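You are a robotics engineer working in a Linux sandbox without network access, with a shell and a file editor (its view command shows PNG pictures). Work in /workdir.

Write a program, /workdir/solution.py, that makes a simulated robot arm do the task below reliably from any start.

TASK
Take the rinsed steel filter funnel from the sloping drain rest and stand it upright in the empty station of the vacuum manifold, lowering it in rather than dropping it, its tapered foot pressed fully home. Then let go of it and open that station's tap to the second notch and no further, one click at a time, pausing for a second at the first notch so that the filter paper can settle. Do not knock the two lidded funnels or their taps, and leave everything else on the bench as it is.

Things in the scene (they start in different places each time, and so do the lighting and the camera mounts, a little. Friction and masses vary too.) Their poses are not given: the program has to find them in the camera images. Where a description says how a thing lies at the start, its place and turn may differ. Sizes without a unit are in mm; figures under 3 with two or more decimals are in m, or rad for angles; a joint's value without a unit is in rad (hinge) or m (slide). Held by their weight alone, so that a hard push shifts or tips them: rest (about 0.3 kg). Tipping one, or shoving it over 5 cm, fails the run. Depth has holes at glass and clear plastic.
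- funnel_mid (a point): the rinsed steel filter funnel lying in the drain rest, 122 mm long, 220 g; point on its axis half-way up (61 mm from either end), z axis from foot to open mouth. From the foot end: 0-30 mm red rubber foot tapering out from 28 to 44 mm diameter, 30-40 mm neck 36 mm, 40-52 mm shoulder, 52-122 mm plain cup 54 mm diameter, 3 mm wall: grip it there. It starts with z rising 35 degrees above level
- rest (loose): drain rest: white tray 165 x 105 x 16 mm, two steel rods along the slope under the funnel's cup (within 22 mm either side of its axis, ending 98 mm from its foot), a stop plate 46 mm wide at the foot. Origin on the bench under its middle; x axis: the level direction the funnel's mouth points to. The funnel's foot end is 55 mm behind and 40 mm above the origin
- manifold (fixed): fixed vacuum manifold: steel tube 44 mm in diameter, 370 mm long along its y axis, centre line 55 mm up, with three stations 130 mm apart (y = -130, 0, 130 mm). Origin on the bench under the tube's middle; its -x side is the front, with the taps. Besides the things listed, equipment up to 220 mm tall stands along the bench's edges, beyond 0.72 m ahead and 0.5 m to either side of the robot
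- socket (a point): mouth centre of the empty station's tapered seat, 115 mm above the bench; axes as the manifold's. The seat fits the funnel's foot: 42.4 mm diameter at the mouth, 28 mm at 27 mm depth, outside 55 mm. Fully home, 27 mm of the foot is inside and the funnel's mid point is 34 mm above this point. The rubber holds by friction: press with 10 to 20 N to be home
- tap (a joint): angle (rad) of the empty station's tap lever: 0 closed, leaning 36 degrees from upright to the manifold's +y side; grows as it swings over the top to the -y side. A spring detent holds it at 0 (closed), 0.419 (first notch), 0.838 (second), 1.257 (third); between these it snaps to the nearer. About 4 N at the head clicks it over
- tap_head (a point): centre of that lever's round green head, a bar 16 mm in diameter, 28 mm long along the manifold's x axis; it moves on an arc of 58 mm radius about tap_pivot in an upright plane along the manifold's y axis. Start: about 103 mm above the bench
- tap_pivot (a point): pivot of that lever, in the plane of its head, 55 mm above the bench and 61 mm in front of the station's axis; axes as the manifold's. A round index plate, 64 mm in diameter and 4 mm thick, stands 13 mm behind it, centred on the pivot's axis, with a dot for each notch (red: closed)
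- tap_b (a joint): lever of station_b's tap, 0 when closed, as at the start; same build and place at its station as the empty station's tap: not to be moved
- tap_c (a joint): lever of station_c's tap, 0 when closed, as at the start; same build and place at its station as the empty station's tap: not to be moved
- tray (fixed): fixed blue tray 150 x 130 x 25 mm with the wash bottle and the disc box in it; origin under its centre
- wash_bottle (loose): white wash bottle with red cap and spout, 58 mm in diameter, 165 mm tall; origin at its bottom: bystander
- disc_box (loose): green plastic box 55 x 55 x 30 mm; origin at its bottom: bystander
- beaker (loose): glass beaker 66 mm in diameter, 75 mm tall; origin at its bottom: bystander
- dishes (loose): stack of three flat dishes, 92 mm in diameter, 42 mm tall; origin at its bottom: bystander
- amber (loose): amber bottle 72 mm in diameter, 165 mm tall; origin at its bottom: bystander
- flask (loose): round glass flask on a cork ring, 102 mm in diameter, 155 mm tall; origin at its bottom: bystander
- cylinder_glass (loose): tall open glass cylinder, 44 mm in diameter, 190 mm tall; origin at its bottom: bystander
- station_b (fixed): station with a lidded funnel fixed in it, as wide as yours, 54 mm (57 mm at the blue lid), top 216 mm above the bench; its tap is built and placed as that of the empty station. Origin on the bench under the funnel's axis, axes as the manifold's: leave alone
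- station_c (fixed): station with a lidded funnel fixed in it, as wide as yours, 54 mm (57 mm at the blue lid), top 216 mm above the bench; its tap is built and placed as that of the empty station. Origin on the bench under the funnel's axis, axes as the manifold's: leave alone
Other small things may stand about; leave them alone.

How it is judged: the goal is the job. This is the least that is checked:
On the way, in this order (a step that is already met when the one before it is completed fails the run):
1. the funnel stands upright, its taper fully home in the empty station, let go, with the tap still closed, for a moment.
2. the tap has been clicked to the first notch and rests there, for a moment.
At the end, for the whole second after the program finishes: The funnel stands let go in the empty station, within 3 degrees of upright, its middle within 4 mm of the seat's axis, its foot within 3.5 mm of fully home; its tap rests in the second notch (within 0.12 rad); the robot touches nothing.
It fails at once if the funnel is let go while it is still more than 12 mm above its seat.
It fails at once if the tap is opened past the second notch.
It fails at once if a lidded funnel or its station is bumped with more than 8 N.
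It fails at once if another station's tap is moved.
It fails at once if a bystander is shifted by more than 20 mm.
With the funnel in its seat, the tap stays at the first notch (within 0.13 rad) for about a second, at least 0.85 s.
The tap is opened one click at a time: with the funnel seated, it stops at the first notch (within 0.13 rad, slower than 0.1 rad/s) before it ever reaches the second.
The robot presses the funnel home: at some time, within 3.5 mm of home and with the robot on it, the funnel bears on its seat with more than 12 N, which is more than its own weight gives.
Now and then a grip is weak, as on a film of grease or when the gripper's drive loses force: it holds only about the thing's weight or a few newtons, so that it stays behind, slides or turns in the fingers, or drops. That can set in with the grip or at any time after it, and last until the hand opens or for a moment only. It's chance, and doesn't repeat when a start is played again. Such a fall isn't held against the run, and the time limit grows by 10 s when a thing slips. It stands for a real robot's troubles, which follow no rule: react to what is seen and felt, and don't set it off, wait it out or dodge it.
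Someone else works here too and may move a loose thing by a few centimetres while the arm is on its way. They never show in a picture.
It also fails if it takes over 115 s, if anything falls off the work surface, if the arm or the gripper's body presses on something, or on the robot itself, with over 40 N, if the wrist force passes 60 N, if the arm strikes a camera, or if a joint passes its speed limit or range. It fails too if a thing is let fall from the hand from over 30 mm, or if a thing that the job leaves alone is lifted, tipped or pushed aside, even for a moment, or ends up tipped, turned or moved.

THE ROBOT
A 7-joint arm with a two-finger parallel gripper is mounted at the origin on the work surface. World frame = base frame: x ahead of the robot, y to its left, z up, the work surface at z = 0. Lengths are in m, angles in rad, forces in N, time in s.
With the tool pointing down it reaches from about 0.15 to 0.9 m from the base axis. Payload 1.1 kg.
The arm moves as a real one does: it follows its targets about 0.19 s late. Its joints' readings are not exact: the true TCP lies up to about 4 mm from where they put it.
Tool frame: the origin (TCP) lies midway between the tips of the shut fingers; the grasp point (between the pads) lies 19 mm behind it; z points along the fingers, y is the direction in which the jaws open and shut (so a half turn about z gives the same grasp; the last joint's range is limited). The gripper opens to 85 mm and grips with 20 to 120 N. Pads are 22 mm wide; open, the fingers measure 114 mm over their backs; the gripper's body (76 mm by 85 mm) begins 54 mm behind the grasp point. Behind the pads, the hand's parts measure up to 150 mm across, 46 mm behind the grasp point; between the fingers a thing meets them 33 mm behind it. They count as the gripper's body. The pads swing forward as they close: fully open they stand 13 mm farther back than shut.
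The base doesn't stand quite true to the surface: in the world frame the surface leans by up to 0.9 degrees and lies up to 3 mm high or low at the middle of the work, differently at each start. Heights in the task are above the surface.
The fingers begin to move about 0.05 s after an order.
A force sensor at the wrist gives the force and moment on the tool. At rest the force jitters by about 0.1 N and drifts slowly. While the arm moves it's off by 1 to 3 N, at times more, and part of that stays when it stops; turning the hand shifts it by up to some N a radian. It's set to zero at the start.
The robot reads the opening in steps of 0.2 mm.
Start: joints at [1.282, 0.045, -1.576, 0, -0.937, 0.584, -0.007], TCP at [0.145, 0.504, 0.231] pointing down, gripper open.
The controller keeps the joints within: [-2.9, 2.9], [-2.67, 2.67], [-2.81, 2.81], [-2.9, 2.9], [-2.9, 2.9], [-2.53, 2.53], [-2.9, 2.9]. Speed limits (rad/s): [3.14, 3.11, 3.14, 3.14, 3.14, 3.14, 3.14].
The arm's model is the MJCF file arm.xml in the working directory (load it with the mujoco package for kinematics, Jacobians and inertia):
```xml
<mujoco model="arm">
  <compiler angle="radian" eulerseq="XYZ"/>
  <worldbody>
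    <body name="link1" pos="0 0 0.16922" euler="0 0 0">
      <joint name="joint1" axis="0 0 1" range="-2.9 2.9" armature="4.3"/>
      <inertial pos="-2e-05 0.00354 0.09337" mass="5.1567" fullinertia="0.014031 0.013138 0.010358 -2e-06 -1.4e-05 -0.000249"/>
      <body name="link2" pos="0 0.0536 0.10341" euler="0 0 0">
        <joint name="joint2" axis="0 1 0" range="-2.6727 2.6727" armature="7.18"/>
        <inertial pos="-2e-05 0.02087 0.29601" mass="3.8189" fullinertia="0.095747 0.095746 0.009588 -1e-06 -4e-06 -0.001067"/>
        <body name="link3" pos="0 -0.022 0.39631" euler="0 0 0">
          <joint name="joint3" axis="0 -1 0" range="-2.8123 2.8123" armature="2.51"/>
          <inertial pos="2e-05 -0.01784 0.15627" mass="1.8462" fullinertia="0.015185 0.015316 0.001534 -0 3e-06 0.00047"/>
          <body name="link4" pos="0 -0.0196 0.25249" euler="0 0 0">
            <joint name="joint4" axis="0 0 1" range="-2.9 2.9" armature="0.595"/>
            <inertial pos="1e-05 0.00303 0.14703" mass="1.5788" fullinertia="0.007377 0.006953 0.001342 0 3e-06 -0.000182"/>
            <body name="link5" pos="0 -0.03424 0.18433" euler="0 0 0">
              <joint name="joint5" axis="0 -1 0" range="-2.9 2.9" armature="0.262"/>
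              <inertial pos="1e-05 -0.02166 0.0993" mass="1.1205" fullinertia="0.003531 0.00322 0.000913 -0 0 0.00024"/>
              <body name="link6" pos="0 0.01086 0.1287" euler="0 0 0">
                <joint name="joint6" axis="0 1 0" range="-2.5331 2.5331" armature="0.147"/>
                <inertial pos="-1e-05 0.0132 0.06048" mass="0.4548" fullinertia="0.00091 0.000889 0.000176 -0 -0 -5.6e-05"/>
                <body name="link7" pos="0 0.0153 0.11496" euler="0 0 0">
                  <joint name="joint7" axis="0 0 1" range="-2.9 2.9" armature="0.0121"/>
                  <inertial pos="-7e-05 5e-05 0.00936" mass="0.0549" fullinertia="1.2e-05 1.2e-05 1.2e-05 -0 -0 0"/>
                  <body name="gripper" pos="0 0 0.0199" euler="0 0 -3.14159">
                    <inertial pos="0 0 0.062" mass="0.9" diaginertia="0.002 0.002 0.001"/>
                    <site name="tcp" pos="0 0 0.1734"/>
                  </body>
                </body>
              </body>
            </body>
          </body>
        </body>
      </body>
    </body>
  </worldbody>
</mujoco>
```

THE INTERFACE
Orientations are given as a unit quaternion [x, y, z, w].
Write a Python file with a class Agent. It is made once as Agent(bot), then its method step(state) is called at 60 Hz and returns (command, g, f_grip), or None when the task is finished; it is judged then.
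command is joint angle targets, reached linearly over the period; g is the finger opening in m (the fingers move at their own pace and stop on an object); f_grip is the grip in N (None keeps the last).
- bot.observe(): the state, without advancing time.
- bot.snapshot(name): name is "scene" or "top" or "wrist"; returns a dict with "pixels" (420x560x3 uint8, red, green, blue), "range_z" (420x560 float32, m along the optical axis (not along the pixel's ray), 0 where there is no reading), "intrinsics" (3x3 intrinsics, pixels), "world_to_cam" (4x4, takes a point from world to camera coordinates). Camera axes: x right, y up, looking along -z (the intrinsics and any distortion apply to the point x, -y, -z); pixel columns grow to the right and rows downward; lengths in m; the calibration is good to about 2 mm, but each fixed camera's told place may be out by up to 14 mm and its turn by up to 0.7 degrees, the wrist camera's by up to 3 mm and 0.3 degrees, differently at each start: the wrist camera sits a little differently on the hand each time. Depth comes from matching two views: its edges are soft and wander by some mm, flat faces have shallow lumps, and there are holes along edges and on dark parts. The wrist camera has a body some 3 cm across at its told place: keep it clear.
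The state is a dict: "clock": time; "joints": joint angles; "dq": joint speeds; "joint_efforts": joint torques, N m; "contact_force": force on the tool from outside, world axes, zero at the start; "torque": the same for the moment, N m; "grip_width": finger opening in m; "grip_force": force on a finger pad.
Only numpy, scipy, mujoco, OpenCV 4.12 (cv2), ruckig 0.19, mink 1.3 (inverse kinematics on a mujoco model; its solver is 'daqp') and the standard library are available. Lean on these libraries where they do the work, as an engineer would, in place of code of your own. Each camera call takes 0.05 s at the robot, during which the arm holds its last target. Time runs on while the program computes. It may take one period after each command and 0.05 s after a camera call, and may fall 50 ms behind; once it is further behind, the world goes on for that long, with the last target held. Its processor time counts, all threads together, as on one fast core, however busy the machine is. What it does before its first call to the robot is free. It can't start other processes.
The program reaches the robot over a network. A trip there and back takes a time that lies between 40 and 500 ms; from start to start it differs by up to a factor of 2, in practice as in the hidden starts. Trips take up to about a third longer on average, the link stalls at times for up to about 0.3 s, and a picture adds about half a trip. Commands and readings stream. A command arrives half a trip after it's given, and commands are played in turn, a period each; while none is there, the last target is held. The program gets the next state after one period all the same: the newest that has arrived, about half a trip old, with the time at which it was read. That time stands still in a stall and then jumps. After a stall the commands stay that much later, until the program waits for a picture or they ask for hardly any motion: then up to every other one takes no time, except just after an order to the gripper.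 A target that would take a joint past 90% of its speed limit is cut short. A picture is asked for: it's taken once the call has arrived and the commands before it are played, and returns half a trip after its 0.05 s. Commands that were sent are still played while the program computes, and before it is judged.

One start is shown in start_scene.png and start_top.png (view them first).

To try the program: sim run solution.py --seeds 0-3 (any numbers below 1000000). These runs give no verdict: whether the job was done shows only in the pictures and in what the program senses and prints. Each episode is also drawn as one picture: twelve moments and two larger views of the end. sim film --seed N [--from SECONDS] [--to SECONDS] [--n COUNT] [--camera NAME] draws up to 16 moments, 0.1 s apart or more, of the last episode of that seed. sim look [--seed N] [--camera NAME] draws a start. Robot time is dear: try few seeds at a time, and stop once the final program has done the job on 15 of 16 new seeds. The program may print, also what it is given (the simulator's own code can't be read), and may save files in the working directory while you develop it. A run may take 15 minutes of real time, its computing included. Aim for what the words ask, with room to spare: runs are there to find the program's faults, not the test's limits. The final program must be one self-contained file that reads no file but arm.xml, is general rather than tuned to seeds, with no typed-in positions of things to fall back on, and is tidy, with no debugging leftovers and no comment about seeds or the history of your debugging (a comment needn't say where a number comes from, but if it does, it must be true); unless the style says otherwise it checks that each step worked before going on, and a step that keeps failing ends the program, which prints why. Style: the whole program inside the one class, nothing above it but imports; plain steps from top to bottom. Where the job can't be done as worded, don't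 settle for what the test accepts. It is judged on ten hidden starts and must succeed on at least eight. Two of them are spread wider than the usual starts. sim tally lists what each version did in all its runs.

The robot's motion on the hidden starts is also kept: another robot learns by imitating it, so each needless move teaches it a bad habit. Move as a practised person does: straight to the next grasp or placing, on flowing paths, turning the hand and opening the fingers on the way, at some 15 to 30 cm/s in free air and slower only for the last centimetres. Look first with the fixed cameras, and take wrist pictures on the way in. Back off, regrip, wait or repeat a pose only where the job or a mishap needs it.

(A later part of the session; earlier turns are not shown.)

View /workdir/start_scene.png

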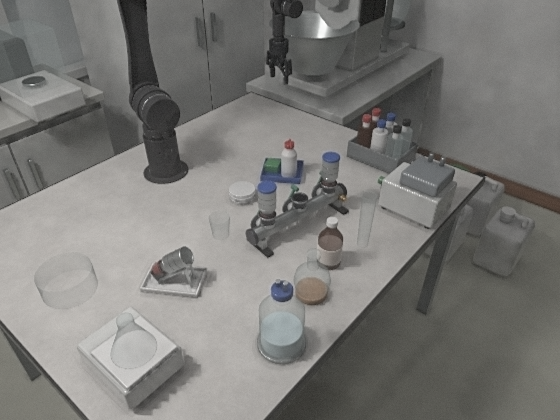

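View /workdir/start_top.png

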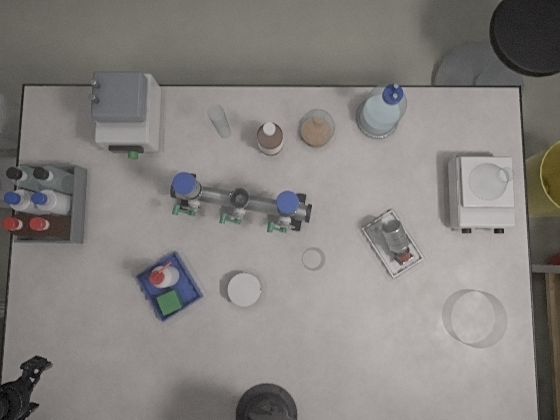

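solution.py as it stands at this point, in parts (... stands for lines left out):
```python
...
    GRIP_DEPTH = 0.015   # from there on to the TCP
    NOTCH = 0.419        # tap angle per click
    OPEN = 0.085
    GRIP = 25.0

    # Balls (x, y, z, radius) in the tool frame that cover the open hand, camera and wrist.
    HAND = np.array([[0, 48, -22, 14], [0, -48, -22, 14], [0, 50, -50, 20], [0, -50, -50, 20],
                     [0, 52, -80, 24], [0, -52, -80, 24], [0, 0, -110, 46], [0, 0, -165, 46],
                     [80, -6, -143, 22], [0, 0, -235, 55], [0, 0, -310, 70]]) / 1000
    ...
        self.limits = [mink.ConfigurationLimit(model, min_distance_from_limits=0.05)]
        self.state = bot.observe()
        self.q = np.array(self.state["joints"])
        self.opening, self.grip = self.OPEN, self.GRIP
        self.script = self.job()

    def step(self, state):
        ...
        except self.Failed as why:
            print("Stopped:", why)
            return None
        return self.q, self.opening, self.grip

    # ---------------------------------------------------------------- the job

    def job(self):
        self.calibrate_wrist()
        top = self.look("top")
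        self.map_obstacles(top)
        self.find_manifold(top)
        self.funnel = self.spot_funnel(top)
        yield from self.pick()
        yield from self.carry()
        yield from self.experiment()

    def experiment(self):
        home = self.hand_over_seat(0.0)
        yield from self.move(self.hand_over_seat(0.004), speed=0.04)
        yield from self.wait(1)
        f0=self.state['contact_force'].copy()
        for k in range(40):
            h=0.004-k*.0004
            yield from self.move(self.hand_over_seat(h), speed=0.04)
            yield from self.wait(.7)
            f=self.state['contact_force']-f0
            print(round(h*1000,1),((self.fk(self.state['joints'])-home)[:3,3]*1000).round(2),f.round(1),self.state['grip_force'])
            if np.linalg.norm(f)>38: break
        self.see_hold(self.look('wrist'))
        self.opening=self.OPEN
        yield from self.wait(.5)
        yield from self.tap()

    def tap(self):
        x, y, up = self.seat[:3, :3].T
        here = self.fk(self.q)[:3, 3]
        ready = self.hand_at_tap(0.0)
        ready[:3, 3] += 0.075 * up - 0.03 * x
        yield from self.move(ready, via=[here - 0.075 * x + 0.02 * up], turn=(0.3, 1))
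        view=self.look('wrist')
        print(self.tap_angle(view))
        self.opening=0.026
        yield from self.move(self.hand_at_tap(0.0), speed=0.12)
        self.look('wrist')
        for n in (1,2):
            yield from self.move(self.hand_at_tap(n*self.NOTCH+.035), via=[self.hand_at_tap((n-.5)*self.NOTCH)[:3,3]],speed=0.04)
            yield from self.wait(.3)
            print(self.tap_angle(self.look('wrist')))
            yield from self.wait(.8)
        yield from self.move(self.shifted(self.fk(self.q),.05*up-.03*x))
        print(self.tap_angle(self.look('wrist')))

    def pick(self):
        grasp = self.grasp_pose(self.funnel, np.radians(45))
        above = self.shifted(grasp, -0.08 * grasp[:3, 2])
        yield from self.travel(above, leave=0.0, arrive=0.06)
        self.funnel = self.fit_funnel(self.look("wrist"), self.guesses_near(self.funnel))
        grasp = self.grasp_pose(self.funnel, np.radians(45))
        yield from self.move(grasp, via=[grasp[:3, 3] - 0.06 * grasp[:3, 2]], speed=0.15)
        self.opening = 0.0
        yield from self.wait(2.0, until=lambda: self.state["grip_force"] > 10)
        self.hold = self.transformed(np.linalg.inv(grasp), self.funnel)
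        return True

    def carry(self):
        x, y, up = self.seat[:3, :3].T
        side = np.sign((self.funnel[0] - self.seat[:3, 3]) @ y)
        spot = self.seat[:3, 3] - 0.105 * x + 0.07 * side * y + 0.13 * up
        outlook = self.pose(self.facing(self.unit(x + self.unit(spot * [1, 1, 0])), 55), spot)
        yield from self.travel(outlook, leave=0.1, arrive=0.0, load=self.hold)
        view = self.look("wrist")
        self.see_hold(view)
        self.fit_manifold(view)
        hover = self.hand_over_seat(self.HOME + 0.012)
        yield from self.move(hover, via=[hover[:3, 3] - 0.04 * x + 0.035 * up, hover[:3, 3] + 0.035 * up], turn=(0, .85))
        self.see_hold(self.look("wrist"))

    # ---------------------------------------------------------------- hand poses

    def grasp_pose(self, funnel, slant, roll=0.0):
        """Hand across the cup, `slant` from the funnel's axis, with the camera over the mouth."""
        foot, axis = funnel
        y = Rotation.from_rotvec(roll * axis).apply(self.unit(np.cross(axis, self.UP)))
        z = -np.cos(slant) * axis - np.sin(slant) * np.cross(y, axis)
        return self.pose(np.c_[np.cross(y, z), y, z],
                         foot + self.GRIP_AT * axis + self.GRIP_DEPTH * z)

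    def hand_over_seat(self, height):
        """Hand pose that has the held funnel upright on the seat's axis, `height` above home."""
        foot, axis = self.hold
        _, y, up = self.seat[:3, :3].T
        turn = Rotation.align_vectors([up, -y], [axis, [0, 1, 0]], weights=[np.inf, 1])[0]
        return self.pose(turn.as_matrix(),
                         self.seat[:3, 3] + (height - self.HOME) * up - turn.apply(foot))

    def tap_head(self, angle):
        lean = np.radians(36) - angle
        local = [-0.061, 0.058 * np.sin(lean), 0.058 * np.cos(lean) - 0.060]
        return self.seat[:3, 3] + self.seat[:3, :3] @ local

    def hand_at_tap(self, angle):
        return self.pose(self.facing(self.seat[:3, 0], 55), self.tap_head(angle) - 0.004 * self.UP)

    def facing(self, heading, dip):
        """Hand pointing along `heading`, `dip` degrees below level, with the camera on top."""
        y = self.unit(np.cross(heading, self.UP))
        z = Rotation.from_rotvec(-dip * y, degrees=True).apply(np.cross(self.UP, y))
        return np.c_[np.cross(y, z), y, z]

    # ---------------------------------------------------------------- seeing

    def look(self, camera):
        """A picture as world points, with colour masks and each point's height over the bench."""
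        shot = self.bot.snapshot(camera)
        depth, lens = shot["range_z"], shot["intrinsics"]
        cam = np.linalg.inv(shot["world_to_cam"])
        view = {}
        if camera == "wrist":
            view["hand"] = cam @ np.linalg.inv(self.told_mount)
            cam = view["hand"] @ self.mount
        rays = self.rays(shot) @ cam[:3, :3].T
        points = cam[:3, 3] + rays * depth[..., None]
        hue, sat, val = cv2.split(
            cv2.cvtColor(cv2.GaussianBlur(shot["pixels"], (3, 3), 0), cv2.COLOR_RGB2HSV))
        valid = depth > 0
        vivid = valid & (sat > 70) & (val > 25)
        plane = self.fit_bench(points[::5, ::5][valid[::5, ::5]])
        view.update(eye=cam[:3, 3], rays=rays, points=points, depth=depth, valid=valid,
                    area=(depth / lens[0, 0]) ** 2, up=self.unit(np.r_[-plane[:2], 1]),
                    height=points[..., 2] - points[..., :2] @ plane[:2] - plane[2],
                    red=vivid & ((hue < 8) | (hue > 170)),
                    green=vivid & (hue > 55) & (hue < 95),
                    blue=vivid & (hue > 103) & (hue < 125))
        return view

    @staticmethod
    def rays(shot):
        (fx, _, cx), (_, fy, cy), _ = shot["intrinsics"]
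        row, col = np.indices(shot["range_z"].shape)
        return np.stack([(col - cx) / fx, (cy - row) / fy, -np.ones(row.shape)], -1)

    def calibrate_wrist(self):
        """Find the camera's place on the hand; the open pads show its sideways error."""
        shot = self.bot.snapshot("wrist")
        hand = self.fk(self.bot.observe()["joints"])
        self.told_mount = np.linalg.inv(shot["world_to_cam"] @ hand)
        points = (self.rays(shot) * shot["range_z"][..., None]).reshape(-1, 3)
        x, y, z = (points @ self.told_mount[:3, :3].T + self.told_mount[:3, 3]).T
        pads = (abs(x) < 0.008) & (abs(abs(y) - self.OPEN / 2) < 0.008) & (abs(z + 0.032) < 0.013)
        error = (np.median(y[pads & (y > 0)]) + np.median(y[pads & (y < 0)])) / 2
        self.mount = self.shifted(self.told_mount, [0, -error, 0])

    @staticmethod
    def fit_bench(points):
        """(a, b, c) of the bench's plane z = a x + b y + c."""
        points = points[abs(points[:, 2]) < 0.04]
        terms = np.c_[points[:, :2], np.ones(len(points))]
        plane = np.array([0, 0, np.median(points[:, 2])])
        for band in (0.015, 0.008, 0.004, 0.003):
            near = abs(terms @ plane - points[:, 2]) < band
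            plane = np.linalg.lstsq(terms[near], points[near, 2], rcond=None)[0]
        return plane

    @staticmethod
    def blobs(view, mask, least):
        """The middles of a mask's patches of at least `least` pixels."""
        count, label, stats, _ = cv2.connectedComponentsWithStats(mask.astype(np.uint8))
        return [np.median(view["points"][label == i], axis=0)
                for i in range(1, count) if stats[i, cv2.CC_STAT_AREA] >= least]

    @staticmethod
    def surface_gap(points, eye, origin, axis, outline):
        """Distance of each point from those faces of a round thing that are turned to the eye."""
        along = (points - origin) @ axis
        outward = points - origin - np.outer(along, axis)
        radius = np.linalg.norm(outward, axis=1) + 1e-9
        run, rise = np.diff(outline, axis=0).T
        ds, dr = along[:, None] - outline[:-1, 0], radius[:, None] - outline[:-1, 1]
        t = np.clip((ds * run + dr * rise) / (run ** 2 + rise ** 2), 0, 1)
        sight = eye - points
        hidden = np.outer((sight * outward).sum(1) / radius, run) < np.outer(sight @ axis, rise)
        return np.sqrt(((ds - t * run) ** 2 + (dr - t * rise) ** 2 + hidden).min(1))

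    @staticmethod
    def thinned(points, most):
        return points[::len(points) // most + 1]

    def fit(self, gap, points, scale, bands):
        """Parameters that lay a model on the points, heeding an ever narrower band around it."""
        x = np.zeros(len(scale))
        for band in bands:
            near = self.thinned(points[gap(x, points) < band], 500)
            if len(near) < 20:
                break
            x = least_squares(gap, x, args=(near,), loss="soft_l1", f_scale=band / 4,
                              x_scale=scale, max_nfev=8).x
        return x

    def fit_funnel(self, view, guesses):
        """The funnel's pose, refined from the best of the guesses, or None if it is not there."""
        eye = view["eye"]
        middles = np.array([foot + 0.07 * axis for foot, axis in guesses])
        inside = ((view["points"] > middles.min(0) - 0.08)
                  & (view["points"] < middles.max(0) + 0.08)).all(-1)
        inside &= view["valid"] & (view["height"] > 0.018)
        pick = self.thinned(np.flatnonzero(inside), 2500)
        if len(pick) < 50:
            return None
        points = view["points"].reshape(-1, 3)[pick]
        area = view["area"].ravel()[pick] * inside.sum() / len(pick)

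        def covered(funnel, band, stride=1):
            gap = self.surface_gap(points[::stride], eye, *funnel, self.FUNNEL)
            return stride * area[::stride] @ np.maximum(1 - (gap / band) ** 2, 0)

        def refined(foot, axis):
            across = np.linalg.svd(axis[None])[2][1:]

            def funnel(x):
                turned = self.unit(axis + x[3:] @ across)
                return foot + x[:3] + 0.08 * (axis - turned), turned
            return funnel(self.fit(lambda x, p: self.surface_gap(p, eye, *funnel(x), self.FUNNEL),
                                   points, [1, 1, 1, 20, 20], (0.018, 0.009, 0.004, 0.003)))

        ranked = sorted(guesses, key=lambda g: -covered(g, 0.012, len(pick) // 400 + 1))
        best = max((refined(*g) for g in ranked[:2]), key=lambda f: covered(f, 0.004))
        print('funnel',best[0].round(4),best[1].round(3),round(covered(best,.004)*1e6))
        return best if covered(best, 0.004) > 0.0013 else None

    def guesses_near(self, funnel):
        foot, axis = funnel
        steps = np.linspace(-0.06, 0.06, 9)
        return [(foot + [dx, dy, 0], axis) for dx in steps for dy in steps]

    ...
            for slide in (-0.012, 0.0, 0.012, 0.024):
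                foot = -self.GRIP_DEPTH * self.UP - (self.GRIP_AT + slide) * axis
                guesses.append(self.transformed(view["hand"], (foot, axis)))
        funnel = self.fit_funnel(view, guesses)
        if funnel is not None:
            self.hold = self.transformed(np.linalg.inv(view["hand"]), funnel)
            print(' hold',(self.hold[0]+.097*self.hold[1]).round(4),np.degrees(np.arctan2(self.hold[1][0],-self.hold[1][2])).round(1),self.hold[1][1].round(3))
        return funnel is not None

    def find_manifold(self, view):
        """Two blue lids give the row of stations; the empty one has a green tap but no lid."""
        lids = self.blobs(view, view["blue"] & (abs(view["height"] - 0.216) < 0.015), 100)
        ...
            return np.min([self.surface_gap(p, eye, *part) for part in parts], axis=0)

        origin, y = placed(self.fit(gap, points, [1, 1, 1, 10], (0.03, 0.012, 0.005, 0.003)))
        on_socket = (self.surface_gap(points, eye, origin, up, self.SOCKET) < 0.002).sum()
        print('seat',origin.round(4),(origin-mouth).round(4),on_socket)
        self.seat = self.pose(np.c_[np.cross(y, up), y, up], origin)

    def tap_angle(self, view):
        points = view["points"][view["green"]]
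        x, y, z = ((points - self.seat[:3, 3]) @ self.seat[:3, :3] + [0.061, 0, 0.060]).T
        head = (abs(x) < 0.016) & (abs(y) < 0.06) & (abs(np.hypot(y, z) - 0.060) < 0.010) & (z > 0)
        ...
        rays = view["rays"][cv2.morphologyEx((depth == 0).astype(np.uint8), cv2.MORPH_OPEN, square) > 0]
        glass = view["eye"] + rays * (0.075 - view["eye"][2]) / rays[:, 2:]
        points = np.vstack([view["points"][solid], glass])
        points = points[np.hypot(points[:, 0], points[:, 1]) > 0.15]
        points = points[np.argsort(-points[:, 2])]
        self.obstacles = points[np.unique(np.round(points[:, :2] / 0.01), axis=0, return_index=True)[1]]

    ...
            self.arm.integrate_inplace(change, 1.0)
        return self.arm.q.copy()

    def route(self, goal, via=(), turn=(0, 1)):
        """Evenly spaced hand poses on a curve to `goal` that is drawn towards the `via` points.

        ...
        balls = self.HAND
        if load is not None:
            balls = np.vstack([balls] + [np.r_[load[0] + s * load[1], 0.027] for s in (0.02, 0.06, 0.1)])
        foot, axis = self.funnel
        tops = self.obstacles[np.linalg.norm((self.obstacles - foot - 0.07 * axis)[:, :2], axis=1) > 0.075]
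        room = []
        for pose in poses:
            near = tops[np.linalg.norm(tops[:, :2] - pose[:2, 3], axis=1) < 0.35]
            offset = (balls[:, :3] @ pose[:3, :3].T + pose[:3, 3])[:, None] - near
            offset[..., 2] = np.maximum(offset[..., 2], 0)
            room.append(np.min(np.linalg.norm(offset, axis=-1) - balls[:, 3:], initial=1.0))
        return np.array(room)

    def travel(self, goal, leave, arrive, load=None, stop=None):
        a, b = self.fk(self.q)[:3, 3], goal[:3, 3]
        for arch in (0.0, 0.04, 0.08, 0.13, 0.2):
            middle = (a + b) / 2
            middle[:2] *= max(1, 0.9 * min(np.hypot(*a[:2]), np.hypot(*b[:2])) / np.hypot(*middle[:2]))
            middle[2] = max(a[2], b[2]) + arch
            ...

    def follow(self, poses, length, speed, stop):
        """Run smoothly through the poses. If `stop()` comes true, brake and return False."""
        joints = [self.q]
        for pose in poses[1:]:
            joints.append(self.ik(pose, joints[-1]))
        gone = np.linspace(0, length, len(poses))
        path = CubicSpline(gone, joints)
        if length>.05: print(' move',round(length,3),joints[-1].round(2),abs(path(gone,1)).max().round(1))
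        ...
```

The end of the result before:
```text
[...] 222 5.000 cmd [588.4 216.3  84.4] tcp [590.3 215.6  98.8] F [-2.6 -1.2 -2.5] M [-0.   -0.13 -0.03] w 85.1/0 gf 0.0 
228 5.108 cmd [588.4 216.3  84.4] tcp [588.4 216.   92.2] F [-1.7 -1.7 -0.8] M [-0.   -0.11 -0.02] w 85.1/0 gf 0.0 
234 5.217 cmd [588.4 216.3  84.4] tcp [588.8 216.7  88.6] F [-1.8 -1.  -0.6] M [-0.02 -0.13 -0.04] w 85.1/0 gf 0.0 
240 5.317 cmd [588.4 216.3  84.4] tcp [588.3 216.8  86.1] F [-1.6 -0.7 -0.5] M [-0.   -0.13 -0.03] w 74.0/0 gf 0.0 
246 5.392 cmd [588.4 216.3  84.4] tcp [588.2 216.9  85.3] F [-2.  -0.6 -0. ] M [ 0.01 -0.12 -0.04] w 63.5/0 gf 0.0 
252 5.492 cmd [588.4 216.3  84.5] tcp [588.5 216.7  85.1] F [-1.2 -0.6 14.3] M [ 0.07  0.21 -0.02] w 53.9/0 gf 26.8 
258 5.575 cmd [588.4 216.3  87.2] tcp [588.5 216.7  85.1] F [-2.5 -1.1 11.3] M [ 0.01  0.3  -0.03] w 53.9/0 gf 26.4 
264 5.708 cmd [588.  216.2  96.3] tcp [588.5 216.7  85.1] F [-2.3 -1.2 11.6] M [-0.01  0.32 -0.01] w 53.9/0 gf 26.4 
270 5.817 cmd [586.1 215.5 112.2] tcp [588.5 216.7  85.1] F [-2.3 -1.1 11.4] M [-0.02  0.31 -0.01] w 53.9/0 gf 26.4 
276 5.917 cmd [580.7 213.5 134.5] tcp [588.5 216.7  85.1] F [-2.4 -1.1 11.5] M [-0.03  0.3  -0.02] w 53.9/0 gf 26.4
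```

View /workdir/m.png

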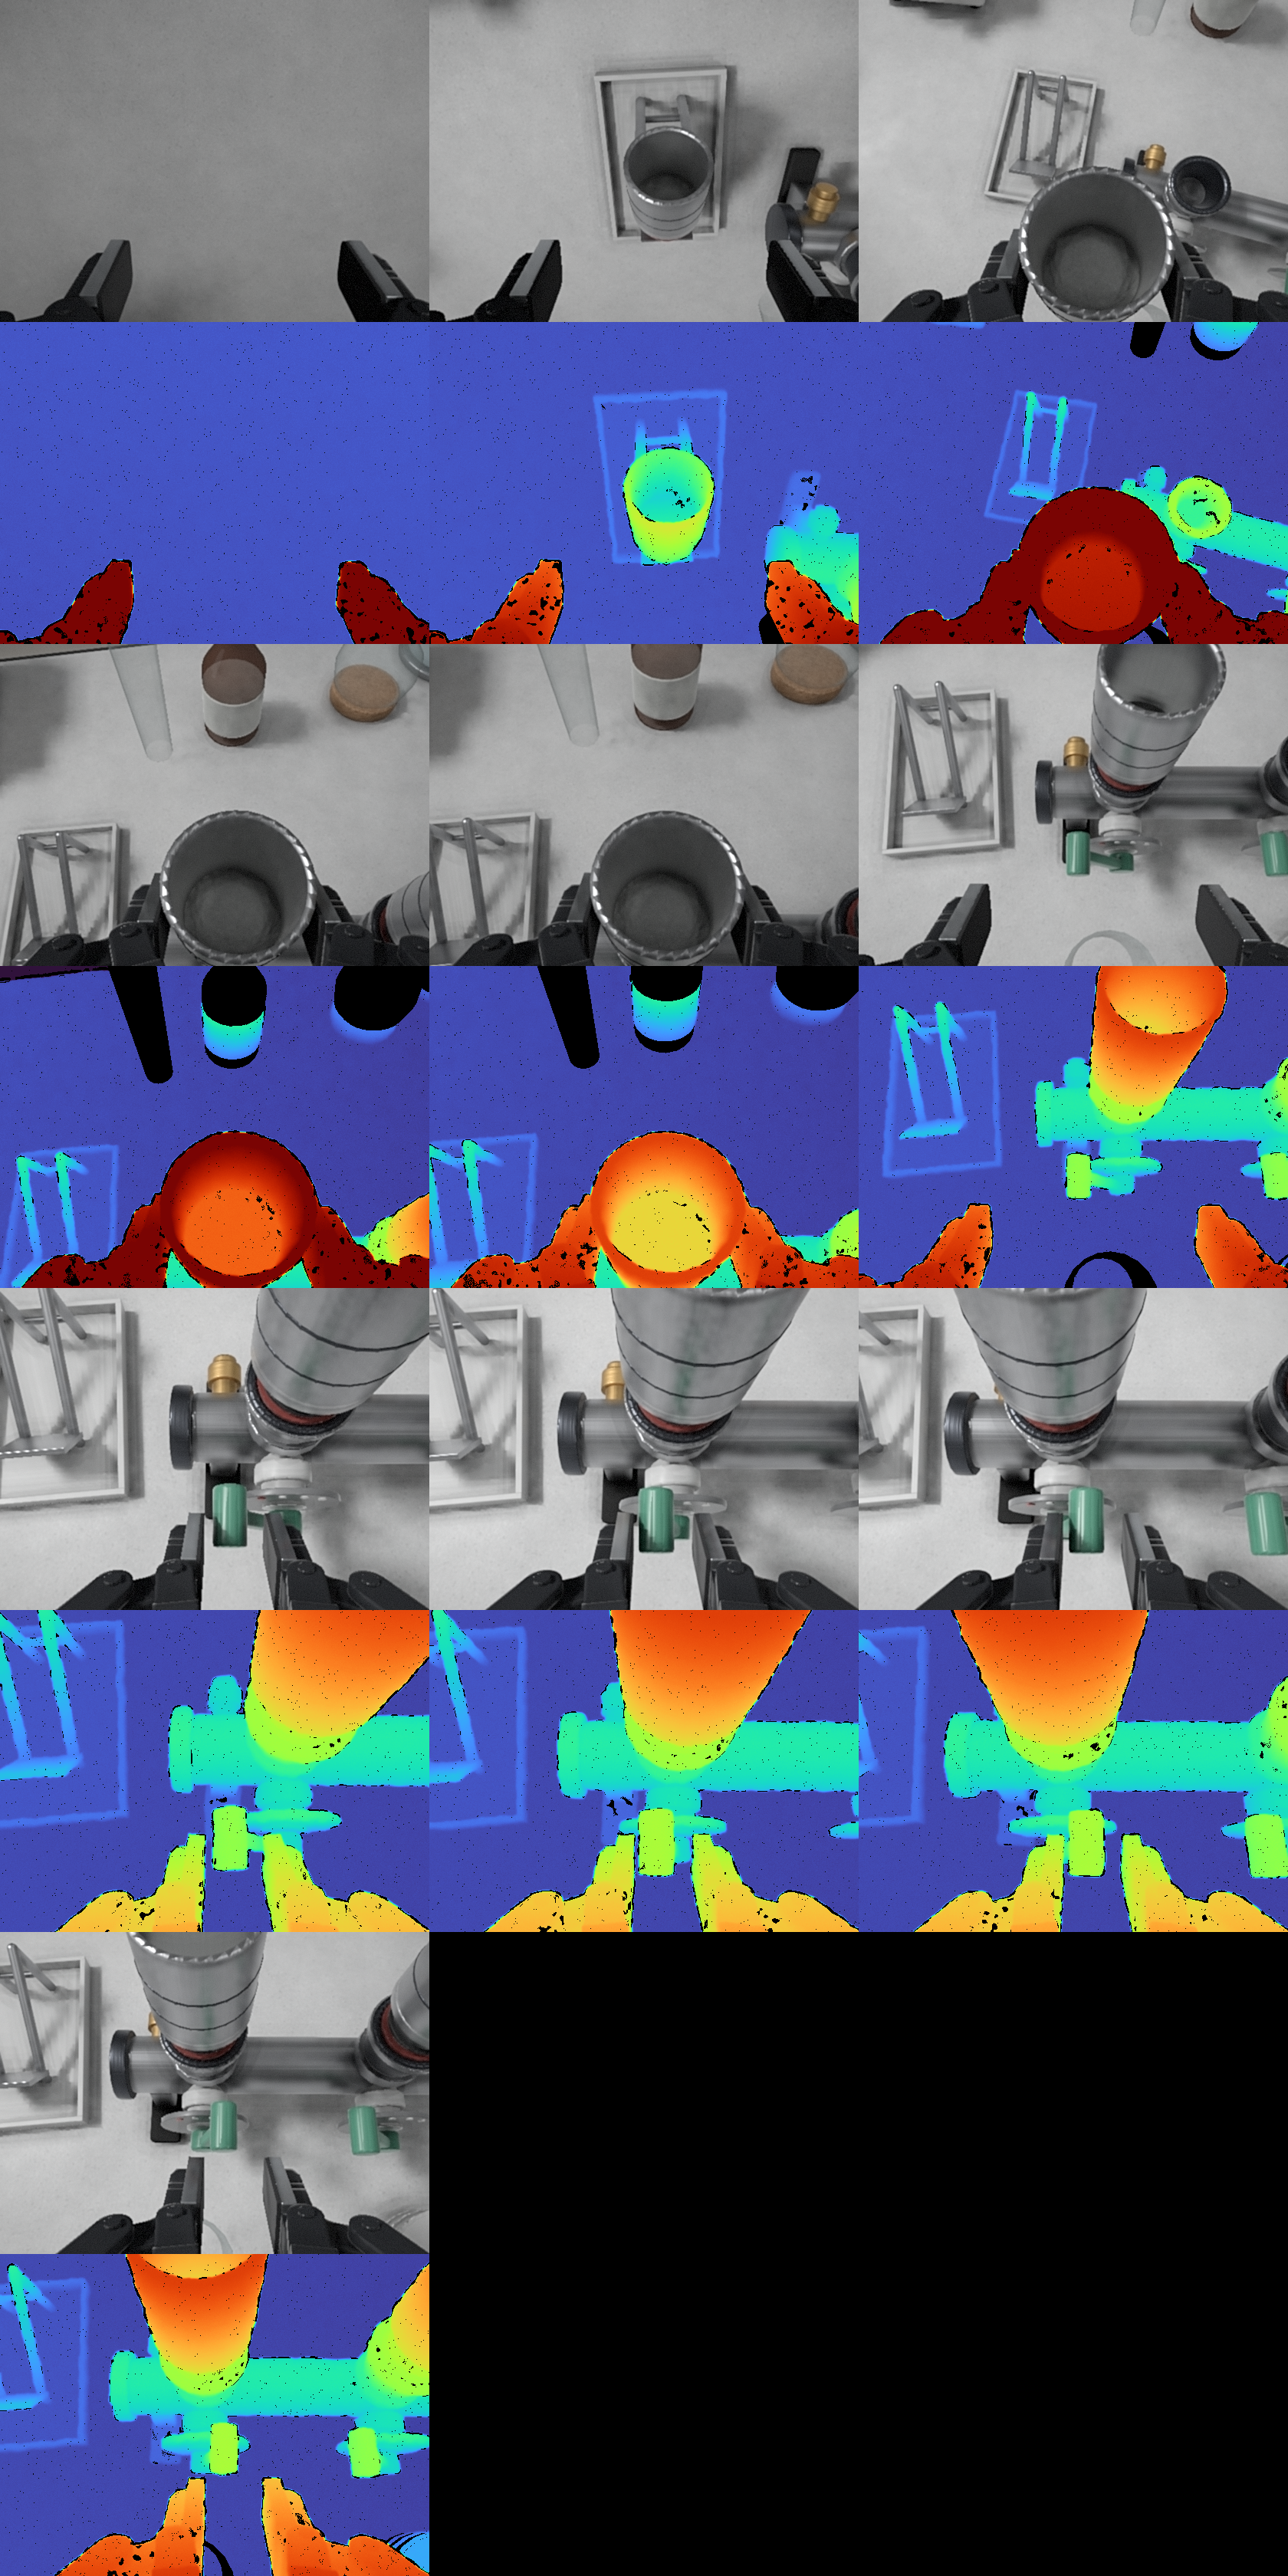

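```bash
cd /workdir; python - <<'E'
s=open('solution.py').read()
a=s.index("    def job(self):"); b=s.index("    def hand_over_seat")
s=s[:a]+'''    def job(self):
        self.calibrate_wrist()
        top = self.look("top")
        self.find_manifold(top)
        self.funnel = self.spot_funnel(top) or self.spot_funnel(self.look("scene"))
        if self.funnel is None:
            raise self.Failed("the funnel is not to be seen")
        self.map_obstacles(top)

        for _ in range(6):
            held = self.holding() or (yield from self.pick())
            placed = held and (self.in_seat() or (yield from self.carry()))
            if placed and (yield from self.press()) and (yield from self.let_go()):
                break
            yield from self.recover()
        else:
            raise self.Failed("the funnel could not be seated")

        yield from self.straddle_tap()
        first_click = yield from self.click_tap(1)
        yield from self.wait(2.0, until=lambda: self.state["clock"] > first_click + 0.5)
        yield from self.click_tap(2)
        yield from self.move(self.hand_above_tap(2 * self.NOTCH))
        print("Done: the funnel is home and its tap is at the second notch.")

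    def pick(self):
        """Go to the funnel, look at it from close by and grip its cup."""
        if not self.around_funnel():
            grasp = self.choose_grasp()
            yield from self.travel(self.backed_off(grasp), leave=0.0, arrive=0.05)
            seen = self.fit_funnel(self.look("wrist"), self.guesses_near(self.funnel))
            if seen is None:
                return self.setback("the funnel is not where it was")
            self.funnel = seen
        grasp = self.choose_grasp()
        via = [] if self.around_funnel() else [grasp[:3, 3] - 0.06 * grasp[:3, 2]]
        if (yield from self.move(grasp, via, speed=0.15, stop=self.force_over(12))):
            self.opening = 0.0
            yield from self.wait(1.8, until=lambda: self.state["grip_force"] > self.GRIP / 2)
            if self.holding() and self.state["grip_force"] > self.GRIP / 2:
                self.hold = self.transformed(np.linalg.inv(grasp), self.funnel)
                return True
        self.opening = self.OPEN
        yield from self.wait(0.3)
        yield from self.move(self.backed_off(grasp))
        return self.setback("no firm grip on the funnel")

    def carry(self):
        """Bring the funnel past a spot from which the seat shows, and on to just over its mouth."""
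        x, y, up = self.seat[:3, :3].T
        side = np.sign((self.funnel[0] - self.seat[:3, 3]) @ y)
        first = (0.105, 0.07) if side in self.lidded else (0.075, 0.10)
        for (front, aside), lift in ((first, 0.1), ((0.15, 0.0), 0.0)):
            spot = self.seat[:3, 3] - front * x + aside * side * y + 0.13 * up
            outlook = self.pose(self.facing(x + self.unit(spot * [1, 1, 0]), 55), spot)
            if not (yield from self.travel(outlook, lift, 0.0, self.hold, stop=self.dropped)):
                return self.setback("the funnel slipped out of the hand")
            view = self.look("wrist")
            if not self.see_hold(view):
                return self.setback("the funnel is not in the hand")
            if self.fit_manifold(view):
                break
        else:
            raise self.Failed("the empty seat is not to be seen")

        x, _, up = self.seat[:3, :3].T
        hover = self.hand_over_seat(self.HOME + 0.012)
        over = hover[:3, 3] + 0.035 * up
        if (yield from self.move(hover, [over - 0.04 * x, over], turn=(0, 0.85), stop=self.dropped)):
            yield from self.wait(0.1)
            if self.see_hold(self.look("wrist")):
                return True
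        return self.setback("the funnel slipped out of the hand")

    def press(self):
        """Lower the foot into the seat and lean on it until the wrist feels the wanted force."""
        up = self.seat[:3, 2]
        unloaded, gripped_at = self.force(), self.hold[0]
        if self.in_seat():
            unloaded = self.free_force
        too_hard = self.force_over(24, unloaded)
        push = self.hand_over_seat(-0.0012)
        via = [] if self.in_seat() else [self.hand_over_seat(self.HOME + 0.005)[:3, 3]]
        for _ in range(5):
            yield from self.move(push, via, speed=0.04, turn=(0, 0.4) if via else (0, 1),
                                 stop=lambda: too_hard() or self.dropped())
            yield from self.wait(0.3)
            if not self.see_hold(self.look("wrist")):
                return self.setback("the funnel slipped out of the hand")
            load = self.force() - unloaded
            print('  load',load.round(1),self.seating())
            if not self.in_seat():
                return self.setback("the foot did not enter the seat")
            if load @ up > self.PRESS - 2:
                return True
            if np.linalg.norm(self.hold[0] - gripped_at) > 0.005:
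                break
            give = np.clip((load - self.PRESS * up) / self.STIFFNESS, -0.003, 0.003)
            push, via = self.shifted(self.fk(self.q), give), []
        return self.setback("the funnel slides in the fingers")

    def let_go(self):
        """Open, draw back to above the tap and see from there that the funnel stands home."""
        x, _, up = self.seat[:3, :3].T
        self.opening = self.OPEN
        yield from self.wait(0.15)
        clear = self.fk(self.q)[:3, 3] - 0.07 * x + 0.02 * up
        yield from self.move(self.hand_above_tap(0.0), [clear], turn=(0.3, 1))
        view = self.look("wrist")
        self.tap = self.see_tap(view)
        if self.see_in_seat(view):
            height, off_axis, tilt = self.seating()
            print('  seated',self.seating(),'tap',self.tap)
            if height < 0.003 and off_axis < 0.0035 and tilt < np.radians(2.7):
                return True
        return self.setback("the funnel does not stand home")

    def recover(self):
        """After a setback, open the hand unless that would drop the funnel, and find it again."""
        if self.holding() and not self.in_seat():
            return
        self.opening = self.OPEN
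        yield from self.wait(0.4)
        if self.see_in_seat(self.look("wrist")):
            return
        for attempt in range(3):
            if attempt == 1:
                yield from self.travel(self.start, leave=0.05, arrive=0.0)
            for camera in ("top", "scene"):
                if self.see_at_rest(camera):
                    return
        raise self.Failed("the funnel is lost from sight")

    def straddle_tap(self):
        """Bring the fingers down on both sides of the lever's head, a little clear of it."""
        self.opening = 0.026
        for _ in range(3):
            if self.tap is not None and (yield from self.move(
                    self.hand_at_tap(self.tap), speed=0.12, stop=self.force_over(10))):
                return
            yield from self.move(self.hand_above_tap(0.0))
            self.tap = self.see_tap(self.look("wrist"))
        raise self.Failed("the fingers do not find the tap's lever")

    def click_tap(self, notch):
        """Push the lever over to a notch; the other finger keeps it from flying past.

        Returns the time at which it was seen there.
        """
        angle = notch * self.NOTCH
        crest = self.hand_at_tap(angle - self.NOTCH / 2)[:3, 3]
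        for lead, via in ((0.035, [crest]), (0.08, []), (0.12, [])):
            yield from self.move(self.hand_at_tap(angle + lead), via, speed=0.04)
            yield from self.wait(0.25)
            self.tap = self.see_tap(self.look("wrist"))
            print('  tap',self.tap)
            if self.tap is not None and abs(self.tap - angle) < 0.09:
                return self.state["clock"]
        raise self.Failed(f"the tap does not click to notch {notch}")

    # ---------------------------------------------------------------- checks

    def setback(self, what):
        print(f"{self.state['clock']:.1f} s: {what}")
        return False

    def holding(self):
        return self.opening == 0 and 0.048 < self.state["grip_width"] < 0.062

    def dropped(self):
        return not self.holding()

    def force(self):
        return np.array(self.state["contact_force"])

    def force_over(self, limit, zero=None):
        """A test of whether the wrist's force has changed by more than `limit`."""
        zero = self.force() if zero is None else zero
        return lambda: np.linalg.norm(self.force() - zero) > limit

    def seating(self):
        """The funnel's height above home, its middle's distance from the seat's axis, its tilt."""
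        foot, axis = self.transformed(np.linalg.inv(self.seat), self.funnel)
        return foot[2] + self.HOME, np.hypot(*(foot + 0.061 * axis)[:2]), np.arccos(min(axis[2], 1))

    def in_seat(self):
        height, off_axis, _ = self.seating()
        return abs(height) < 0.009 and off_axis < 0.012

    def around_funnel(self):
        """Whether the open fingers already stand on both sides of the funnel in the seat."""
        hand = self.fk(self.q)
        offset = hand[:3, 3] - self.seat[:3, 3]
        return self.in_seat() and np.hypot(*offset[:2]) < 0.03

    # ---------------------------------------------------------------- hand poses

    def grasp_pose(self, slant, roll):
        """Hand across the cup, `slant` from the funnel's axis, with the camera over the mouth."""
        foot, axis = self.funnel
        y = np.cross(axis, self.UP if axis[2] < 0.9 else -self.seat[:3, 0])
        y = Rotation.from_rotvec(roll * axis).apply(self.unit(y))
        z = -np.cos(slant) * axis - np.sin(slant) * np.cross(y, axis)
        return self.pose(np.c_[np.cross(y, z), y, z],
                         foot + self.GRIP_AT * axis + self.GRIP_DEPTH * z)

    def choose_grasp(self):
        """The plainest grasp that the arm reaches with room to spare, or else the roomiest."""
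        cramped = []
        for roll in np.radians([0, 12, -12]):
            for slant in np.radians([45, 55, 63]):
                grasp = self.grasp_pose(slant, roll)
                if self.joints_for(self.route(grasp)[0]) is not None:
                    room = self.clearance([grasp, self.backed_off(grasp)]).min()
                    print('  grasp',np.degrees([slant,roll]).round(),round(room,3))
                    if room > 0.012:
                        return grasp
                    cramped.append((room, grasp))
        if not cramped:
            raise self.Failed("the funnel lies out of the hand's reach")
        return max(cramped, key=lambda option: option[0])[1]

    def backed_off(self, grasp):
        return self.shifted(grasp, -0.08 * grasp[:3, 2])

'''+s[b:]
s=s.replace('''    def facing(self''','''    def hand_above_tap(self, angle):
        return self.shifted(self.hand_at_tap(angle), self.seat[:3, :3] @ [-0.03, 0, 0.07])

    def facing(self''')
s=s.replace("    GRIP = 25.0\n","    GRIP = 25.0\n    PRESS = 16.5         # force wanted on the seat\n    STIFFNESS = 3500.0   # of the arm against the seat, N/m\n")
s=s.replace("        self.opening, self.grip = self.OPEN, self.GRIP\n","        self.start = self.fk(self.q)\n        self.opening = self.OPEN\n")
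s=s.replace("return self.q, self.opening, self.grip","return self.q, self.opening, self.GRIP")
s=s.replace('''        shot = self.bot.snapshot(camera)
''','''        shot = self.bot.snapshot(camera)
        self.state = self.bot.observe()
''')
s=s.replace('''        if (yield from self.move(grasp, via, speed=0.15, stop=self.force_over(12))):''','''        self.free_force = self.force()
        if (yield from self.move(grasp, via, speed=0.15, stop=self.force_over(12))):''')
a=s.index("        funnel = self.fit_funnel(view, guesses)\n"); b=s.index("    def find_manifold")
s=s[:a]+'''        seen = self.fit_funnel(view, guesses) if self.holding() else None
        if seen is not None:
            self.funnel = seen
            self.hold = self.transformed(np.linalg.inv(view["hand"]), seen)
            print('  hold',(self.hold[0]+.097*self.hold[1]).round(4),np.degrees(np.arctan2(self.hold[1][0],-self.hold[1][2])).round(1),self.hold[1][1].round(3))
        return seen is not None

    def see_in_seat(self, view):
        up = self.seat[:3, 2]
        seen = self.fit_funnel(view, [(self.seat[:3, 3] - self.HOME * up, up)])
        if seen is not None:
            self.funnel = seen
        return seen is not None and self.in_seat()

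    def see_at_rest(self, camera):
        """Find the fallen or shifted funnel, and watch it until it has stopped rolling."""
        before = None
        for _ in range(10):
            view = self.look(camera)
            seen = self.spot_funnel(view) or self.fit_funnel(view, self.guesses_near(self.funnel))
            if seen is None:
                return False
            self.funnel, middle = seen, seen[0] + 0.08 * seen[1]
            if before is not None and np.linalg.norm(middle - before) < 0.003:
                break
            before = middle
        return True

'''+s[b:]
s=s.replace('''        on_socket = (self.surface_gap(points, eye, origin, up, self.SOCKET) < 0.002).sum()
        print('seat',origin.round(4),(origin-mouth).round(4),on_socket)
        self.seat = self.pose(np.c_[np.cross(y, up), y, up], origin)
''','''        close = view["valid"] & (np.linalg.norm(view["points"] - origin, axis=-1) < 0.04)
        on_socket = self.surface_gap(view["points"][close], eye, origin, up, self.SOCKET) < 0.002
        print('seat',origin.round(4),(origin-mouth).round(4),round(view["area"][close] @ on_socket*1e6))
        if view["area"][close] @ on_socket < 0.001:
            return False
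        self.seat = self.pose(np.c_[np.cross(y, up), y, up], origin)
        self.obstacles += origin - mouth
        return True
''')
s=s.replace('''    def tap_angle(self, view):
''','''    def see_tap(self, view):
        """The lever's angle that best explains the green points on its head's arc, or None."""
''')
s=s.replace('''        points = points[np.hypot(points[:, 0], points[:, 1]) > 0.15]
''','''        # Leave out the robot's base and hand, and of the funnel keep the height of its rest.
        points = points[(np.hypot(*points[:, :2].T) > 0.15)
                        & (np.linalg.norm(points - self.start[:3, 3], axis=1) > 0.08)]
        foot, axis = self.funnel
        under = np.hypot(*(points - foot - 0.07 * axis)[:, :2].T) < 0.075
        points[under, 2] = np.minimum(points[under, 2], 0.07)
''')
a=s.index("        foot, axis = self.funnel\n        tops"); b=s.index("    def travel")
s=s[:a]+'''        room = []
        for pose in poses:
            centres = balls[:, :3] @ pose[:3, :3].T + pose[:3, 3]
            near = self.obstacles[np.hypot(*(self.obstacles - pose[:3, 3])[:, :2].T) < 0.35]
            offset = centres[:, None] - near
            offset[..., 2] = np.maximum(offset[..., 2], 0)
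            nearest = np.linalg.norm(offset, axis=-1).min(1, initial=1.0)
            room.append((np.minimum(nearest, centres[:, 2]) - balls[:, 3]).min())
        return np.array(room)

'''+s[b:]
s=s.replace('''        joints = [self.q]
        for pose in poses[1:]:
            joints.append(self.ik(pose, joints[-1]))
''','''        joints = self.joints_for(poses)
        if joints is None:
            raise self.Failed("the arm cannot reach along its path")
''')
s=s.replace('''    def route(self''','''    def joints_for(self, poses):
        """Joint angles for a run of poses from the present one, or None if the last is missed."""
        joints = [self.q]
        for pose in poses[1:]:
            joints.append(self.ik(pose, joints[-1]))
        miss = np.linalg.inv(poses[-1]) @ self.fk(joints[-1]) - np.eye(4)
        return joints if abs(miss[:3, 3]).max() < 0.002 and abs(miss).max() < 0.03 else None

    def route(self''')
open('solution.py','w').write(s)
E
mv data/r_* old; cat solution.py devtail.py > dev.py; sim run dev.py --seeds 3-6
```

```text
seed 3: ran (23.27 s, 0.72 s of it while the program computed)
  peaks (forces smoothed over 0.04 s; joint_speed as a share of its limit): {'wrist_N': 19.19, 'joint_speed': 0.48}
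  printed:
    seat [ 0.6499 -0.2619  0.1184] [np.int64(16), np.int64(0)]
    funnel [ 0.5068 -0.4445  0.0378] [0.758 0.279 0.59 ] 4046
      grasp [45.  0.] 0.025
     arch 0.0 [178 181 191 206 226 237 215 194 179 170 166 161 159 156 154 149 138 130
     110  98  94  97  94  98 107 105 112 112  99]
     move 1.036 [-0.55  0.65 -0.96 -0.12 -0.95  0.68 -0.9 ] 2.4
    funnel [ 0.5023 -0.4321  0.0369] [0.772 0.253 0.583] 3494
      grasp [45.  0.] 0.019
     move 0.083 [-0.55  0.69 -1.06 -0.12 -0.96  0.53 -0.85] 2.5
     arch 0.0 [-23 -21  -1  16  33  51  73  93]
     move 0.183 [-0.74  0.05 -1.66  0.34 -0.91 -0.01 -0.61] 6.4
    funnel [ 0.5482 -0.365   0.1587] [ 0.186 -0.041  0.982] 3596
      hold [-0.0014 -0.     -0.0137] 44.8 -0.002
    seat [ 0.6471 -0.2534  0.1133] [-0.0027  0.0086 -0.0051] 2214
     move 0.157 [-0.68  0.08 -1.82  0.76 -0.81 -0.07 -1.14] 5.3
    funnel [ 0.6457 -0.2532  0.1294] [-0.007 -0.013  1.   ] 3595
      hold [-0.0014 -0.0001 -0.0136] 45.2 0.001
    funnel [ 0.6481 -0.2536  0.0867] [-0.011 -0.01   1.   ] 3579
      hold [-0.0013 -0.     -0.0136] 45.2 0.001
      load [-1.   0.6  8. ] (np.float64(0.00040491902678467875), np.float64(0.0008429445896879109), np.float64(0.0008815171000484406))
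    funnel [ 0.6481 -0.2536  0.0865] [-0.004 -0.011  1.   ] 3566
      hold [-0.0013 -0.0001 -0.0138] 45.8 0.002
      load [-7.1  4.6 19.5] (np.float64(0.00019446285118389708), np.float64(0.0012546931416330127), np.float64(0.0065102617720349375))
     move 0.113 [-0.66 -0.07 -1.97  0.52 -0.84 -0.02 -0.96] 6.7
    funnel [ 0.6477 -0.2537  0.0859] [-0.01  -0.013  1.   ] 3551
      seated (np.float64(-0.0004447927884482332), np.float64(0.0007891794404427926), np.float64(0.0025108550714471704)) tap 1.6653345369377348e-16
     move 0.076 [-0.62  0.08 -1.99  0.6  -0.73 -0.08 -1.05] 2.2
      tap 0.45000000000000057
      tap 0.860000000000001
     move 0.077 [-0.74 -0.03 -1.91  0.55 -0.81  0.06 -1.04] 2.2
    Done: the funnel is home and its tap is at the second notch.
    saved data/r_1799214343.448.pkl
seed 4: ran (22.49 s, 0.72 s of it while the program computed)
  peaks (forces smoothed over 0.04 s; joint_speed as a share of its limit): {'wrist_N': 19.87, 'joint_speed': 0.28}
  printed:
    seat [ 0.6338 -0.06    0.1064] [np.int64(0), np.int64(15)]
    funnel [ 0.2787 -0.3888  0.0332] [ 0.769 -0.297  0.566] 3983
      grasp [45.  0.] 0.022
     arch 0.0 [180 187 198 191 162 136 113 100  98 105 121 122 128 142 154 161 176 176
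     173 155 143 139 145 143 128 118 109  92]
     move 0.988 [-0.81  0.33 -1.41 -0.08 -1.01  0.56 -0.43] 2.7
    funnel [ 0.2882 -0.3954  0.0447] [ 0.778 -0.276  0.564] 3500
      grasp [45.  0.] 0.029
     move 0.068 [-0.81  0.39 -1.48 -0.08 -0.99  0.45 -0.45] 1.8
     arch 0.0 [-22  -7  18  40  63  86 112 132 117 106  92  75  69]
     move 0.411 [-0.24 -0.4  -2.06  0.03 -0.89 -0.02 -0.06] 3.2
    funnel [ 0.4898 -0.1123  0.1567] [ 0.171 -0.033  0.985] 3595
      hold [ 0.0004 -0.     -0.014 ] 45.1 -0.002
    seat [ 0.642  -0.0647  0.1141] [ 0.0083 -0.0048  0.0077] 2117
     move 0.161 [-0.04 -0.13 -2.   -0.19 -0.64 -0.14  0.26] 3.3
    funnel [ 0.6428 -0.0646  0.1298] [ 0.015 -0.     1.   ] 3604
      hold [ 0.0003  0.     -0.014 ] 45.2 -0.001
    funnel [ 0.6425 -0.0656  0.0882] [0.016 0.003 1.   ] 3549
      hold [ 0.0003  0.     -0.014 ] 45.5 -0.002
      load [-3.1 -3.9  8.2] (np.float64(0.001080703726374966), np.float64(0.0011620841133217104), np.float64(0.0023672278763814994))
    funnel [ 0.6424 -0.0657  0.0881] [0.022 0.005 1.   ] 3549
      hold [ 0.0004  0.0001 -0.0141] 46.1 -0.004
      load [-8.7 -8.3 17.8] (np.float64(0.0009557737978203897), np.float64(0.0014314077740794162), np.float64(0.00881053645928733))
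     move 0.112 [ 0.08 -0.25 -2.13 -0.23 -0.73 -0.04  0.38] 2.9
    funnel [ 0.6414 -0.0657  0.0874] [0.018 0.    1.   ] 3376
      seated (np.float64(0.0003096940115881082), np.float64(0.0009627693649900686), np.float64(0.003953568306642415)) tap 0.010000000000000175
     move 0.076 [ 0.06 -0.08 -2.14 -0.29 -0.62 -0.12  0.45] 2.5
      tap 0.43000000000000055
      tap 0.850000000000001
     move 0.077 [-0.07 -0.29 -2.13 -0.09 -0.73 -0.04  0.16] 2.5
    Done: the funnel is home and its tap is at the second notch.
    saved data/r_1799214343.378.pkl
seed 5: ran (21.48 s, 0.69 s of it while the program computed)
  peaks (forces smoothed over 0.04 s; joint_speed as a share of its limit): {'wrist_N': 18.6, 'joint_speed': 0.3}
  printed:
    seat [ 0.647  -0.0852  0.1088] [np.int64(24), np.int64(0)]
    funnel [0.3886 0.2432 0.035 ] [0.81  0.084 0.58 ] 3889
      grasp [45.  0.] 0.022
     arch 0.0 [185 191 201 208 219 216 194 175 160 148 140 131 118  95]
     move 0.436 [ 0.44  0.28 -1.46  0.05 -1.01  0.54  0.33] 2.2
    funnel [0.387  0.2393 0.0414] [0.814 0.083 0.574] 3394
      grasp [45.  0.] 0.024
     move 0.075 [ 0.44  0.33 -1.57  0.06 -0.99  0.43  0.32] 1.9
     arch 0.0 [-25 -13  14  38  57  77  96  99  95  89  85  74]
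     move 0.34 [ 0.01 -0.35 -2.03 -0.04 -0.87 -0.01  0.07] 3.4
    funnel [0.52   0.0052 0.1579] [ 0.175 -0.018  0.984] 3572
      hold [-0.0009 -0.     -0.0133] 45.1 0.008
    seat [ 0.6465 -0.0889  0.1117] [-0.0005 -0.0037  0.0028] 2118
     move 0.157 [-0.2  -0.12 -1.99  0.16 -0.64 -0.15 -0.21] 3.0
    funnel [ 0.6447 -0.0893  0.1283] [ 0.008 -0.015  1.   ] 3566
      hold [-0.0009 -0.     -0.0133] 45.2 0.009
    funnel [ 0.6476 -0.0873  0.0859] [ 0.003 -0.02   1.   ] 3587
      hold [-0.0009 -0.0001 -0.0134] 45.4 0.012
      load [0.1 5.6 5.2] (np.float64(0.0012522189335795915), np.float64(0.0014607121109388), np.float64(0.005213974460420547))
    funnel [ 0.6478 -0.0876  0.0857] [ 0.012 -0.018  1.   ] 3580
      hold [-0.0009 -0.0002 -0.0134] 46.2 0.007
      load [-8.1  6.  15.7] (np.float64(0.0010508837072552742), np.float64(0.00202816022712342), np.float64(0.009116217134716921))
     move 0.112 [-0.09 -0.25 -2.12 -0.01 -0.74 -0.07  0.02] 5.6
    funnel [ 0.647  -0.0885  0.0854] [ 0.004 -0.016  1.   ] 3512
      seated (np.float64(0.0006974010321340492), np.float64(0.000677187006570249), np.float64(0.0010353241653990306)) tap 1.6653345369377348e-16
     move 0.076 [-0.08 -0.07 -2.13 -0.02 -0.62 -0.15  0.03] 2.5
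      tap 0.42000000000000054
      tap 0.830000000000001
     move 0.077 [-0.24 -0.26 -2.11  0.13 -0.73 -0.03 -0.21] 2.5
    Done: the funnel is home and its tap is at the second notch.
    saved data/r_1799214343.471.pkl
seed 6: ran (21.38 s, 0.69 s of it while the program computed)
  peaks (forces smoothed over 0.04 s; joint_speed as a share of its limit): {'wrist_N': 26.5, 'joint_speed': 0.31}
  printed:
    seat [ 0.5968 -0.052   0.1217] [np.int64(0), np.int64(0)]
    funnel [0.3967 0.3606 0.0418] [ 0.815 -0.057  0.577] 3646
      grasp [45.  0.] 0.023
     arch 0.0 [174 172 175 184 197 182 168 158 151 145 137 123  94]
     move 0.392 [ 0.55  0.4  -1.3   0.1  -0.99  0.59  0.62] 2.5
    funnel [0.4043 0.3632 0.0475] [ 0.822 -0.074  0.565] 3478
      grasp [45.  0.] 0.028
     move 0.075 [ 0.55  0.47 -1.37  0.11 -0.97  0.48  0.62] 1.5
     arch 0.0 [-23  -6  20  44  66  83  75  73  81  75  70  76  79]
     move 0.403 [ 0.07 -0.5  -2.09 -0.05 -0.95 -0.01  0.09] 3.7
    funnel [0.4678 0.031  0.1691] [0.184 0.006 0.983] 3551
      hold [-0.0009  0.     -0.0133] 45.4 -0.004
    seat [ 0.595  -0.0541  0.117 ] [-0.0018 -0.002  -0.0047] 2149
     move 0.156 [-0.15 -0.26 -2.1   0.14 -0.69 -0.15 -0.18] 3.0
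    funnel [ 0.5959 -0.0539  0.1331] [ 0.012 -0.006  1.   ] 3567
      hold [-0.0009  0.     -0.0134] 45.3 -0.002
    funnel [ 0.5955 -0.0529  0.0906] [ 0.015 -0.005  1.   ] 3568
      hold [-0.001  -0.0001 -0.0134] 45.4 -0.001
      load [-0.9  5.5  5.3] (np.float64(0.0006420088108968804), np.float64(0.0012608142313320135), np.float64(0.0024795886610273882))
    funnel [ 0.5948 -0.0525  0.0904] [ 0.034 -0.009  0.999] 3544
      hold [-0.0011  0.     -0.0135] 46.8 0.0
      load [-9.3  1.7 15.3] (np.float64(0.0003637025238593279), np.float64(0.00172352496917215), np.float64(0.01792325094774726))
     move 0.112 [-0.02 -0.42 -2.23 -0.03 -0.78 -0.05  0.06] 5.2
    funnel [ 0.5951 -0.0531  0.0903] [ 0.018 -0.009  1.   ] 3559
      seated (np.float64(0.0003375862745003573), np.float64(0.000788677094891505), np.float64(0.005492604019502029)) tap 1.6653345369377348e-16
     move 0.076 [-0.02 -0.24 -2.26 -0.04 -0.64 -0.13  0.07] 2.7
      tap 0.41000000000000053
      tap 0.830000000000001
     move 0.077 [-0.2  -0.44 -2.22  0.12 -0.76 -0.   -0.2 ] 2.7
    Done: the funnel is home and its tap is at the second notch.
    saved data/r_1799214341.706.pkl
seed 3 drawn, picture: /workdir/pics/film_15_3.png
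seed 4 drawn, picture: /workdir/pics/film_15_4.png
seed 5 drawn, picture: /workdir/pics/film_15_5.png
seed 6 drawn, picture: /workdir/pics/film_15_6.png
4 run
```

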